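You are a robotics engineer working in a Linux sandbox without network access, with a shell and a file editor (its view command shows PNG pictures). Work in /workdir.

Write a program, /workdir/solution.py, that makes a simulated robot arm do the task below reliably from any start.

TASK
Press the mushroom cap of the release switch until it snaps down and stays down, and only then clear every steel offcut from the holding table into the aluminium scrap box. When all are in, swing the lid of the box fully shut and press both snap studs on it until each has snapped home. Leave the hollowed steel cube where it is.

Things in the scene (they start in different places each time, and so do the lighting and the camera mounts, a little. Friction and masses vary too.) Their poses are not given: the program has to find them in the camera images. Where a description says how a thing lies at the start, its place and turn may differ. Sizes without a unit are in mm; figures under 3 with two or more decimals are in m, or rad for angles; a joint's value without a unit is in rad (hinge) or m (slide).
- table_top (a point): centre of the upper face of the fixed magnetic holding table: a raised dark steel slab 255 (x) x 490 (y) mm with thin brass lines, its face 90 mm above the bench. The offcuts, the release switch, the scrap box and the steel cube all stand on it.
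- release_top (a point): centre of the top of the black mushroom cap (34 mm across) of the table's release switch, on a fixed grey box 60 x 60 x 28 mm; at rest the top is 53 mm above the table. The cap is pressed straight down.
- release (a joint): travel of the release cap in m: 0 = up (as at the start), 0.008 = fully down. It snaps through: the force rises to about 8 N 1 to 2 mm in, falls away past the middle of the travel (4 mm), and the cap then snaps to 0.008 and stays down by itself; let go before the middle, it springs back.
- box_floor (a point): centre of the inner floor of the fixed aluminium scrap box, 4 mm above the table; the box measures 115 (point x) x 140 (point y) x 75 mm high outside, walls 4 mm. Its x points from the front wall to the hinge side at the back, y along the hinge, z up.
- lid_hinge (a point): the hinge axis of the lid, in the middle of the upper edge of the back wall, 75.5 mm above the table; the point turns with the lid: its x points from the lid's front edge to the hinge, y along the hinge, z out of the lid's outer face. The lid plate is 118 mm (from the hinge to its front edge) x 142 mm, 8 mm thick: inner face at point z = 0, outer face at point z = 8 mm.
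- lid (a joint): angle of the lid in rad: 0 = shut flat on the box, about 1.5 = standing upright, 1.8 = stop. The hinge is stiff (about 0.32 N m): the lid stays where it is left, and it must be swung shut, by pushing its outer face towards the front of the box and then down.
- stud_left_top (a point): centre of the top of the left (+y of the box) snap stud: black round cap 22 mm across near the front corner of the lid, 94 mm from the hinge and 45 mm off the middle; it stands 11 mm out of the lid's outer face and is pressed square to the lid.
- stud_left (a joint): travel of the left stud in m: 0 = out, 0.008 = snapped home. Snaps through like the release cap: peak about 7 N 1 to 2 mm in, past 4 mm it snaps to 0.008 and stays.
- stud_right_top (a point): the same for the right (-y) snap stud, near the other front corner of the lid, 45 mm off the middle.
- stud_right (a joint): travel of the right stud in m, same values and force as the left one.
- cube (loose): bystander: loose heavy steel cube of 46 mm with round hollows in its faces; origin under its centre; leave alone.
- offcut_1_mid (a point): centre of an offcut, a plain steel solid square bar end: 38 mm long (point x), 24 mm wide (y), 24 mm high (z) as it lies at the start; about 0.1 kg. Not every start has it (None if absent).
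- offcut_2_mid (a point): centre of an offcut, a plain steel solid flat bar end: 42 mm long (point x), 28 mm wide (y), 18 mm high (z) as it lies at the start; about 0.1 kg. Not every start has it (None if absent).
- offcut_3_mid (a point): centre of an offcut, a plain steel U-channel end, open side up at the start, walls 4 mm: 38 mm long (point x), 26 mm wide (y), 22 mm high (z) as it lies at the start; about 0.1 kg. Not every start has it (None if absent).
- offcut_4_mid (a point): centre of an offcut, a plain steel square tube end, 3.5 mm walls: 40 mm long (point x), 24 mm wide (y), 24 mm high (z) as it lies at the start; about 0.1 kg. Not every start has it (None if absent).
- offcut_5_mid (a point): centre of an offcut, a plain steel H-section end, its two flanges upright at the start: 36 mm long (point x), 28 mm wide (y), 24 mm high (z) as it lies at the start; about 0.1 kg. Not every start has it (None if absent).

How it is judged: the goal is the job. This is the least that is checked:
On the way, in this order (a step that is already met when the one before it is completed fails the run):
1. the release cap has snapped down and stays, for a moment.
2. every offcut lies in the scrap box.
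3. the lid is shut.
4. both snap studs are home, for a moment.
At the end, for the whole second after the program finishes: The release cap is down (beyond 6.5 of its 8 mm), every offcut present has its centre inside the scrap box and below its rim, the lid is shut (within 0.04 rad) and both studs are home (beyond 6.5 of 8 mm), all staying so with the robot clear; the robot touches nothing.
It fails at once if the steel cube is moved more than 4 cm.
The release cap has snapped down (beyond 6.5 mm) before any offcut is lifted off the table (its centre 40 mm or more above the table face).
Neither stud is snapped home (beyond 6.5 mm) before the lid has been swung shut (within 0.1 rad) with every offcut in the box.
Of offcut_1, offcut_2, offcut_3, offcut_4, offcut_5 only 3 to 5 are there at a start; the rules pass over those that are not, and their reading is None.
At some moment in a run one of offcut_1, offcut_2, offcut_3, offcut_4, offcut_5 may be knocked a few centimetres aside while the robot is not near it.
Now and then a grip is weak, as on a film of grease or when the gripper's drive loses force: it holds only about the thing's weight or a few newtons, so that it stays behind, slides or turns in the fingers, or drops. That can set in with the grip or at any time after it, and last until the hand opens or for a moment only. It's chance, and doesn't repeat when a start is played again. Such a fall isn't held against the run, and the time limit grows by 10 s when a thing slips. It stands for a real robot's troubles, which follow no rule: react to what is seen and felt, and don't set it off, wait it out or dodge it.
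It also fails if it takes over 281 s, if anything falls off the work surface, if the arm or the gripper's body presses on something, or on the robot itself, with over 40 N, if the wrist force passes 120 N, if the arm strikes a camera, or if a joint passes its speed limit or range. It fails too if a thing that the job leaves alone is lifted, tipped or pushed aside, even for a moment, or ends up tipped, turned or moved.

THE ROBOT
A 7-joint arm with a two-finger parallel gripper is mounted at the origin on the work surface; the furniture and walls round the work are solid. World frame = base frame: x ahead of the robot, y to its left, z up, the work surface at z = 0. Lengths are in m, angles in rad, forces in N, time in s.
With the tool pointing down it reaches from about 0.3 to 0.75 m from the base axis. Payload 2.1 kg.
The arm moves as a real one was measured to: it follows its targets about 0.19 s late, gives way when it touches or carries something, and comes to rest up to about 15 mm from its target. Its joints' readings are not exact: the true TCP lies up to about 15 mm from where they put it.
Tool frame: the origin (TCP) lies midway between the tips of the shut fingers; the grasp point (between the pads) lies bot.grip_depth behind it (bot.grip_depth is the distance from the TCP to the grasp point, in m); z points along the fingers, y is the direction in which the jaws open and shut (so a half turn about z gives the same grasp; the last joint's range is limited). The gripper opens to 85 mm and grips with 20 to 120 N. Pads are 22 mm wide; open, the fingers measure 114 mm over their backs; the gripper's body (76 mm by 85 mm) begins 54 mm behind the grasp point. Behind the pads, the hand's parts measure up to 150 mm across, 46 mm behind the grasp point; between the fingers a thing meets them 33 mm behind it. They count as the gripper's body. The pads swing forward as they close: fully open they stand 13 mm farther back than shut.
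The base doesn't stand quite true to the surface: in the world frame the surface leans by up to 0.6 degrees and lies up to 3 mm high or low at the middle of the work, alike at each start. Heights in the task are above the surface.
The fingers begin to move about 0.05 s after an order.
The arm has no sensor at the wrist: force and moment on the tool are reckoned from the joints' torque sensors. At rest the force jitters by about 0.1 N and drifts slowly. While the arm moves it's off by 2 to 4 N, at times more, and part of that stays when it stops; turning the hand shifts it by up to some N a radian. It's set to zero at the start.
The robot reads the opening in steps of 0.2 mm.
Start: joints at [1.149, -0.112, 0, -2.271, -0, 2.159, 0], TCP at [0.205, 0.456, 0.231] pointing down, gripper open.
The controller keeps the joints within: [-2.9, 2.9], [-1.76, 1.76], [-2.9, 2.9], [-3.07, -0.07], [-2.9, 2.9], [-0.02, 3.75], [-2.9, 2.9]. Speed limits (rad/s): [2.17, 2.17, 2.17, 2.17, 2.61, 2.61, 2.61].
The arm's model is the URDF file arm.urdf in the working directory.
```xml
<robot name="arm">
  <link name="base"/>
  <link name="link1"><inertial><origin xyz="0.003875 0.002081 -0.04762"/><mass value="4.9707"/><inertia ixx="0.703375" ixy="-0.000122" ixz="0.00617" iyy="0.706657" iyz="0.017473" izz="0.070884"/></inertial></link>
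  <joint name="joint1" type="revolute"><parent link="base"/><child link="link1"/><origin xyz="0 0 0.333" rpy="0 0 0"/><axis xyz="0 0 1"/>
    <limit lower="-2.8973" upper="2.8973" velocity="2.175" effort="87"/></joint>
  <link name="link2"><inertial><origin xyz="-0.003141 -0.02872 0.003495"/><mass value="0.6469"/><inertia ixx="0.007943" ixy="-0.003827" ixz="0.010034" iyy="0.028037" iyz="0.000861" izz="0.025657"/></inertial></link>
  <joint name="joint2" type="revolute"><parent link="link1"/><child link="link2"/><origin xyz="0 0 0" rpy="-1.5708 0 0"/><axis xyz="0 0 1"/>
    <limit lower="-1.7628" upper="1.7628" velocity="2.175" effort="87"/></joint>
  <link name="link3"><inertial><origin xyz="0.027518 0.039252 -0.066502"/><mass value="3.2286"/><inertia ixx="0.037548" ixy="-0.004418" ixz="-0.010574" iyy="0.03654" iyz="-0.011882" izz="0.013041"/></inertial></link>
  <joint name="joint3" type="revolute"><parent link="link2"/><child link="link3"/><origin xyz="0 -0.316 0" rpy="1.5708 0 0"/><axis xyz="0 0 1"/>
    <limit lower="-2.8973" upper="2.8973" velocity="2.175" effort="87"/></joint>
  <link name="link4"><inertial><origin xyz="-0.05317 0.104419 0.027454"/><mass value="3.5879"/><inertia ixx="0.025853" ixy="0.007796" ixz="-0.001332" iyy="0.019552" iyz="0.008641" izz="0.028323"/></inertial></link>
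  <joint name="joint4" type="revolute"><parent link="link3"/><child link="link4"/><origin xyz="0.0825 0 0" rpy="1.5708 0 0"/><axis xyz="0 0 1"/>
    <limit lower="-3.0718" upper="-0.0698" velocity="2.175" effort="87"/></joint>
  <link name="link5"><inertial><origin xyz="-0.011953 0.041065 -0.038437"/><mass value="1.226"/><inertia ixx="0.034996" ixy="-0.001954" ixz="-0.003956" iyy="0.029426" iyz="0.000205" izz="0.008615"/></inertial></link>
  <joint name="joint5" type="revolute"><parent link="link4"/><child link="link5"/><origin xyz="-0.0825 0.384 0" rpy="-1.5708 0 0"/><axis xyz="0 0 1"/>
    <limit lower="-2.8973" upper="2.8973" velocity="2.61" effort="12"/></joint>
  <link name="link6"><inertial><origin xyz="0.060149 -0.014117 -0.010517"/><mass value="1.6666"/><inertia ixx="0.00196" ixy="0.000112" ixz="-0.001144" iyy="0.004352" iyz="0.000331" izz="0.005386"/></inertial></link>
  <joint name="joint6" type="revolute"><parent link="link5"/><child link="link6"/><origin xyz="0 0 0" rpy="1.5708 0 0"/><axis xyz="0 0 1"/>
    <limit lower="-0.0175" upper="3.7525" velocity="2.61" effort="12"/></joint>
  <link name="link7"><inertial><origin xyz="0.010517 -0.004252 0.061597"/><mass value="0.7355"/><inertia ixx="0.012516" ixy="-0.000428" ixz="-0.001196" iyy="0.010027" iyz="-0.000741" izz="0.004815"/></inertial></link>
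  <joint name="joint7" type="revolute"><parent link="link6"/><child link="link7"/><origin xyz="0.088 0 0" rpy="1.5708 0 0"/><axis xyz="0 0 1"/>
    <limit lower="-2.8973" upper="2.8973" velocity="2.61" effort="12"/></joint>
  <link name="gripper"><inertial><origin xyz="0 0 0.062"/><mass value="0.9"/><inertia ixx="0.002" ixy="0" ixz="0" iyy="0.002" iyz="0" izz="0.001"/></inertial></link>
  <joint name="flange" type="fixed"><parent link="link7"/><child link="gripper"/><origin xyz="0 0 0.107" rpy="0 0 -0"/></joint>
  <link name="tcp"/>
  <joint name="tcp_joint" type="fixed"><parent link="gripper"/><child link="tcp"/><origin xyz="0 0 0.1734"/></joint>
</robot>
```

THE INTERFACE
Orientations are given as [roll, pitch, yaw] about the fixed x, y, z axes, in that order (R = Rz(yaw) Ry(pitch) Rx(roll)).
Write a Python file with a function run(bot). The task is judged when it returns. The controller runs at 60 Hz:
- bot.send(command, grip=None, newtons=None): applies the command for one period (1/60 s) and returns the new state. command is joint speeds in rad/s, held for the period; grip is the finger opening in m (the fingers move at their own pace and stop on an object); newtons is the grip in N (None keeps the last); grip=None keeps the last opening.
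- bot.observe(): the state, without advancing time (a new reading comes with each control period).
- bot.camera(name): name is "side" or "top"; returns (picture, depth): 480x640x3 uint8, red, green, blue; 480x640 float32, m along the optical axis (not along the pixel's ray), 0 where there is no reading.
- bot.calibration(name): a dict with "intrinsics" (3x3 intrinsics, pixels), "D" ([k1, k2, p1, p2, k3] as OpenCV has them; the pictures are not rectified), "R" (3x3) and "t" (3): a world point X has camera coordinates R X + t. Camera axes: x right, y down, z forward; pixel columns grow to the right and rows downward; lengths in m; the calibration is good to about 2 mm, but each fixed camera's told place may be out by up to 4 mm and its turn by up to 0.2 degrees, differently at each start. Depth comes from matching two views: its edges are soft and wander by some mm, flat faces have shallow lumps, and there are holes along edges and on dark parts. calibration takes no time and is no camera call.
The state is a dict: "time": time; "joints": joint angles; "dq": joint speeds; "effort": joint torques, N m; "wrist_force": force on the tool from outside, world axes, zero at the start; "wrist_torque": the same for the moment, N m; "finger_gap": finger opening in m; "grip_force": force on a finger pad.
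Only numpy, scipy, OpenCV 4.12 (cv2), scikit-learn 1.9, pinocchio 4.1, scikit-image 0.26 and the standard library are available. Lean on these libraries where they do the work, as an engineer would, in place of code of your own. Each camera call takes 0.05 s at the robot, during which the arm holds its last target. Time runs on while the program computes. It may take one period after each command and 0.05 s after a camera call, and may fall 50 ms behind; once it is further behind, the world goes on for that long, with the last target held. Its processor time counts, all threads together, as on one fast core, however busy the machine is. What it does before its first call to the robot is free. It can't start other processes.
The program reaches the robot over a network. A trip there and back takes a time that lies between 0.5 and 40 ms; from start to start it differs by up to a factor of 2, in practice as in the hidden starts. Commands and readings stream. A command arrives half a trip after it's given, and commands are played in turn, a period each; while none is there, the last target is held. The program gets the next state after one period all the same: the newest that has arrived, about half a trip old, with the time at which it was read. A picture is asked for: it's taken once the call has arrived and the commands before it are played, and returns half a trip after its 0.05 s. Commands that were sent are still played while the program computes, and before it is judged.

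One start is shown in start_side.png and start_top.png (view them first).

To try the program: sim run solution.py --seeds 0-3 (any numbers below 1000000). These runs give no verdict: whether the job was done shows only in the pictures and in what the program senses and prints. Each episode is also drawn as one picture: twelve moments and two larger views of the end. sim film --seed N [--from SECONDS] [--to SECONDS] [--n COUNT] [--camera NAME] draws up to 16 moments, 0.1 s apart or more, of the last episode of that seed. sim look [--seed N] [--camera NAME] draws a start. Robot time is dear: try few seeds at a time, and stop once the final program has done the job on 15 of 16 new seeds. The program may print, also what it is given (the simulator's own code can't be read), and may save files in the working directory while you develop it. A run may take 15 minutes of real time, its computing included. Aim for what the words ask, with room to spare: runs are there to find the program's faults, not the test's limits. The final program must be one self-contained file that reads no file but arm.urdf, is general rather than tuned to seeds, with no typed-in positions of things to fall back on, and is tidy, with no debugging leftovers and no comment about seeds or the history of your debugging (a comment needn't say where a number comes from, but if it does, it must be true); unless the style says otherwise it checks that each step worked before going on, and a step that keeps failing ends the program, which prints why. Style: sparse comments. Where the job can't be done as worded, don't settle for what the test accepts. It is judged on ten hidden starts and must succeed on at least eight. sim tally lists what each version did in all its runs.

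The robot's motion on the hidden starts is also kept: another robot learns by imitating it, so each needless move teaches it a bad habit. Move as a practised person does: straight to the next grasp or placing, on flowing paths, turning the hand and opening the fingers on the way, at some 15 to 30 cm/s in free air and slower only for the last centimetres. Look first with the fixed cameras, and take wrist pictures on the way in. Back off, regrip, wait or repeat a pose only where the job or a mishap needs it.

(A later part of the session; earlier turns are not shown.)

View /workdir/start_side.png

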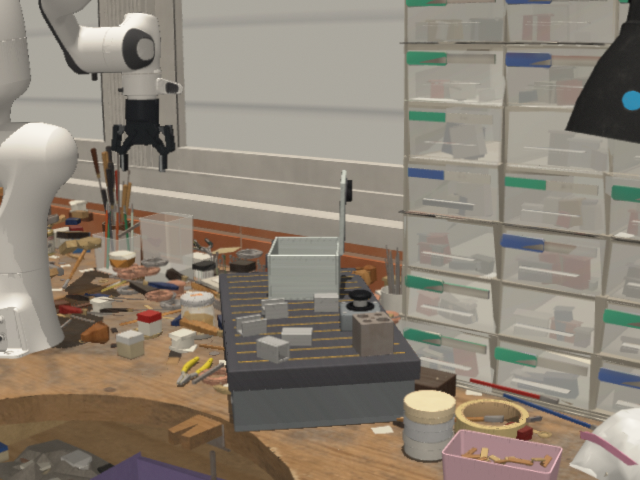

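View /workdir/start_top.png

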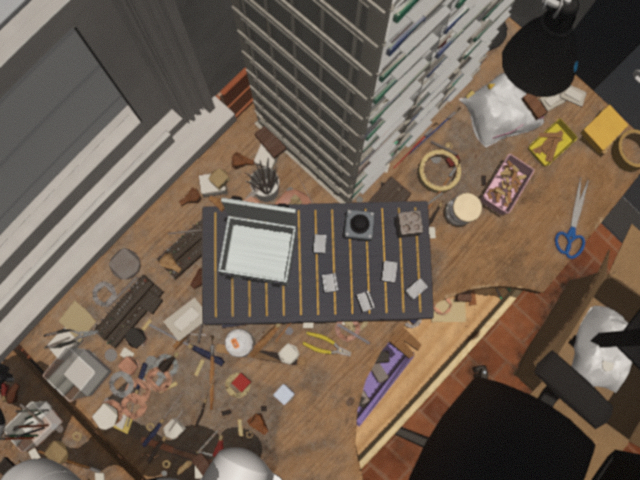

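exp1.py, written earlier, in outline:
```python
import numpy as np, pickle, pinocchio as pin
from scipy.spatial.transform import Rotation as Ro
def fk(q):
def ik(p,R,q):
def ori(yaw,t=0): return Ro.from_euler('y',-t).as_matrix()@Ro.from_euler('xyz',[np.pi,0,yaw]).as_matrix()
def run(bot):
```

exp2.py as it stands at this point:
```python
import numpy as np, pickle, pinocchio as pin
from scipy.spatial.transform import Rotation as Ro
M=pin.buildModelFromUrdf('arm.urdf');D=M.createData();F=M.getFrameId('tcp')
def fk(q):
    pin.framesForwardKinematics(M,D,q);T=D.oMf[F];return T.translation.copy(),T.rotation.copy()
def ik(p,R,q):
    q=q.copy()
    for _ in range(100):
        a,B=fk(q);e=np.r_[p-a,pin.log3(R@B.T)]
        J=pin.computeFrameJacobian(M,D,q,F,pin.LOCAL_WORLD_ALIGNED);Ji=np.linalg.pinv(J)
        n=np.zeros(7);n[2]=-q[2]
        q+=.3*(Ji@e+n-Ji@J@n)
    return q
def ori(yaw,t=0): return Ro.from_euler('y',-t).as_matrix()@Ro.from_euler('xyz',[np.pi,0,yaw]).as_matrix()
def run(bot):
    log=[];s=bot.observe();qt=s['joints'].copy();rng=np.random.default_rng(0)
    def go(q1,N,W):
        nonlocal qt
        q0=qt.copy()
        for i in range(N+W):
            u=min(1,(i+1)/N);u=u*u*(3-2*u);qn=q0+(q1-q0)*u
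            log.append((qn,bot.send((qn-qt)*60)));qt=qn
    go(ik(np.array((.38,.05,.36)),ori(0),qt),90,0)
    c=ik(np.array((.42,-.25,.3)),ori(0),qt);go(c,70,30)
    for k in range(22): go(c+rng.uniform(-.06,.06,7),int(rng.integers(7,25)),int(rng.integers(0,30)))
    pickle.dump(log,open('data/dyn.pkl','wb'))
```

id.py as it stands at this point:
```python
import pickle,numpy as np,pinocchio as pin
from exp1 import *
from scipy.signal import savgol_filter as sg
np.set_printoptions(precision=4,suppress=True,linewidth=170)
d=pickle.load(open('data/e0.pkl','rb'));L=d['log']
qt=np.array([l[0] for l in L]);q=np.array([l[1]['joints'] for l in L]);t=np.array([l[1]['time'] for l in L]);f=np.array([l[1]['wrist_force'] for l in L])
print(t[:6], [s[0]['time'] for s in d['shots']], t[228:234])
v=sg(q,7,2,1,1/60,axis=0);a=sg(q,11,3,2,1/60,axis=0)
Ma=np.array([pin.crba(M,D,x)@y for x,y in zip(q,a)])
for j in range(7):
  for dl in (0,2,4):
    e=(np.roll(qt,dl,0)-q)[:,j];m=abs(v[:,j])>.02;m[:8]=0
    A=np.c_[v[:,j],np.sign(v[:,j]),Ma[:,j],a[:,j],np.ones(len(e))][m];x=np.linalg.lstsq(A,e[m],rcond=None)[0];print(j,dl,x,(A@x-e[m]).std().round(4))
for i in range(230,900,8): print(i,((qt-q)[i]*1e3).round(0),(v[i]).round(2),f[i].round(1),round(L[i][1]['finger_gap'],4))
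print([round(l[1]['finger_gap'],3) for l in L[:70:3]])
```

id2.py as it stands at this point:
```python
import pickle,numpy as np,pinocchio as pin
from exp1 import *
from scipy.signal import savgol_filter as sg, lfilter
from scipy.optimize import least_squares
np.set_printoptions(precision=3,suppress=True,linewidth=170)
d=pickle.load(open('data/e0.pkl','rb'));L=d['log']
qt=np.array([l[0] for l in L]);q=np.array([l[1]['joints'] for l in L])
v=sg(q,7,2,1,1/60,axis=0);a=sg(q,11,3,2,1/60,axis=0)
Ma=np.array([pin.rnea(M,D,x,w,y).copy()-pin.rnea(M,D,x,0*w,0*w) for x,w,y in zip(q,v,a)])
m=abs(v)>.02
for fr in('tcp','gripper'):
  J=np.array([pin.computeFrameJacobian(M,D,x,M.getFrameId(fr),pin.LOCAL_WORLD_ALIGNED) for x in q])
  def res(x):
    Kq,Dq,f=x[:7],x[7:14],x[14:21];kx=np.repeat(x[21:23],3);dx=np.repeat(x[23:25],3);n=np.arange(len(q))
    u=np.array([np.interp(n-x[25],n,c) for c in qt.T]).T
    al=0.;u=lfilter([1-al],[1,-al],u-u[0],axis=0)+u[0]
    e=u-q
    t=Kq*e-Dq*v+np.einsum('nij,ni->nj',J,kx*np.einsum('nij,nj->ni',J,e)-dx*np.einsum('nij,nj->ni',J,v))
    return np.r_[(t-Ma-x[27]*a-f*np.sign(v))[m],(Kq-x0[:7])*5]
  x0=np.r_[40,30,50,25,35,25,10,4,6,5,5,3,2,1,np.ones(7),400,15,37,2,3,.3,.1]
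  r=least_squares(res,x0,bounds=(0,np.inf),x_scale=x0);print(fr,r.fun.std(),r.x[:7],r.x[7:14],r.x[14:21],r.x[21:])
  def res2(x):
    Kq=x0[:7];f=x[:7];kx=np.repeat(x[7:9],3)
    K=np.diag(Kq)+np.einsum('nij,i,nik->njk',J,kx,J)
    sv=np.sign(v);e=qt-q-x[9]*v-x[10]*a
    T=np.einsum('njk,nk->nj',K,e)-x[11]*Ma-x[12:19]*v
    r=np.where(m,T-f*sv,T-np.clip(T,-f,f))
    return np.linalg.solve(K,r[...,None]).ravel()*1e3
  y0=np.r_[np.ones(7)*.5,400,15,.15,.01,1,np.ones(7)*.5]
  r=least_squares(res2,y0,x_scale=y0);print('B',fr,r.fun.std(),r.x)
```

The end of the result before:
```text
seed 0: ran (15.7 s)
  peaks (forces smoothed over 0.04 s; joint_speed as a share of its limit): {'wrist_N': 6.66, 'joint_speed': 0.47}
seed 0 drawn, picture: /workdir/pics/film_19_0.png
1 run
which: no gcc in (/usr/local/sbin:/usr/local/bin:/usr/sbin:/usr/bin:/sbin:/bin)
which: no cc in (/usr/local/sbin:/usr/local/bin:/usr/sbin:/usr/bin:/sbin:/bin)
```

```bash
cd /workdir; cat > id3.py <<'E'
import pickle,numpy as np,pinocchio as pin
from exp1 import *
from scipy.signal import savgol_filter as sg, lfilter
from scipy.optimize import least_squares
np.set_printoptions(precision=3,suppress=True,linewidth=170)
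S=[]
for L in (pickle.load(open('data/dyn.pkl','rb')),pickle.load(open('data/e0.pkl','rb'))['log']):
    qt=np.array([l[0] for l in L]);q,v,ef=(np.array([l[1][k] for l in L]) for k in('joints','dq','effort'))
    G=np.array([pin.computeGeneralizedGravity(M,D,x).copy() for x in q])
    Ms=np.array([pin.crba(M,D,x).copy() for x in q]);C=np.array([pin.rnea(M,D,x,w,0*w).copy() for x,w in zip(q,v)])-G
    J=np.array([pin.computeFrameJacobian(M,D,x,M.getFrameId('gripper'),pin.LOCAL_WORLD_ALIGNED) for x in q])
    Z=np.array([fk(x)[1][:,2] for x in q])
    S.append((qt,q,v,ef-G,Ms,C,J,Z))
def simulate(X):
    out=[]
    for qt,q,v,tau,Ms,C,J,Z in S:
        n=len(X);Kq,Dq,f,arm=X[:,:7],X[:,7:14],X[:,14:21],X[:,21:28];kx=np.repeat(X[:,28:30],3,1);dx=np.repeat(X[:,30:32],3,1)
        N=np.arange(len(q));U=np.array([[np.interp(N-x[32],N,c) for c in qt.T] for x in X]).transpose(2,0,1)
        x=np.tile(q[0],(n,1));w=0*x;u=x.copy();h=1/120;I=np.eye(7);R=[]
        for i in N:
            Jn=np.tile(J[i],(n,1,1));Jn[:,:3]+=X[:,34,None,None]*np.cross(J[i,3:].T,Z[i]).T
            K=I*Kq[:,None]+np.einsum('nij,ni,nik->njk',Jn,kx,Jn);B=I*Dq[:,None]+np.einsum('nij,ni,nik->njk',Jn,dx,Jn);Mm=Ms[i]+I*arm[:,None]
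            for _ in range(2):
                u+=(U[i]-u)*(h/(h+X[:,33:34]))
                b=np.einsum('nij,nj->ni',Mm,w)+h*(np.einsum('nij,nj->ni',K,u-x)-C[i]);A=Mm+h*B
                for _ in range(3): w=np.linalg.solve(A+I*(h*f/np.sqrt(w*w+.002**2))[:,None],b[...,None])[...,0]
                x=x+h*w
            e=x-q[i];R.append(np.c_[e,3*e@J[i,:3].T])
        out.append(np.array(R).transpose(1,0,2).reshape(n,-1))
    return np.hstack(out+[(X-x0)/x0*.001])*1e3
x0=np.r_[40,30,50,25,35,25,10,4,6,5,5,3,2,1,.5,.6,.5,.5,.7,.5,.25,np.ones(7)*.1,400,15,37,2,2,.03,.05]
def jac(x):
    r=simulate(np.vstack([x,x+np.diag(x0*1e-3)]));return ((r[1:]-r[0])/(x0*1e-3)[:,None]).T
if __name__=='__main__':
  r=least_squares(lambda x:simulate(x[None])[0],x0,jac,bounds=(0,np.inf),x_scale=x0,max_nfev=40)
  print(r.fun.std());print(r.x[:28].reshape(4,7),r.x[28:]);np.save('data/plant.npy',r.x)
E
time OMP_NUM_THREADS=1 python3 id3.py
```

```text
4.206561548562417
[[30.951 11.473 34.246 18.914 35.948 25.139 11.051]
 [ 4.31   4.111  4.358  4.497  2.555  2.71   1.522]
 [ 0.598  0.625  0.505  0.714  1.154  0.675  0.475]
 [ 0.136  0.     0.071  0.074  0.095  0.034  0.048]] [391.909  17.55   40.203   2.439   4.      0.003   0.012]

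real	0m24.397s
user	0m24.041s
sys	0m0.216s
```

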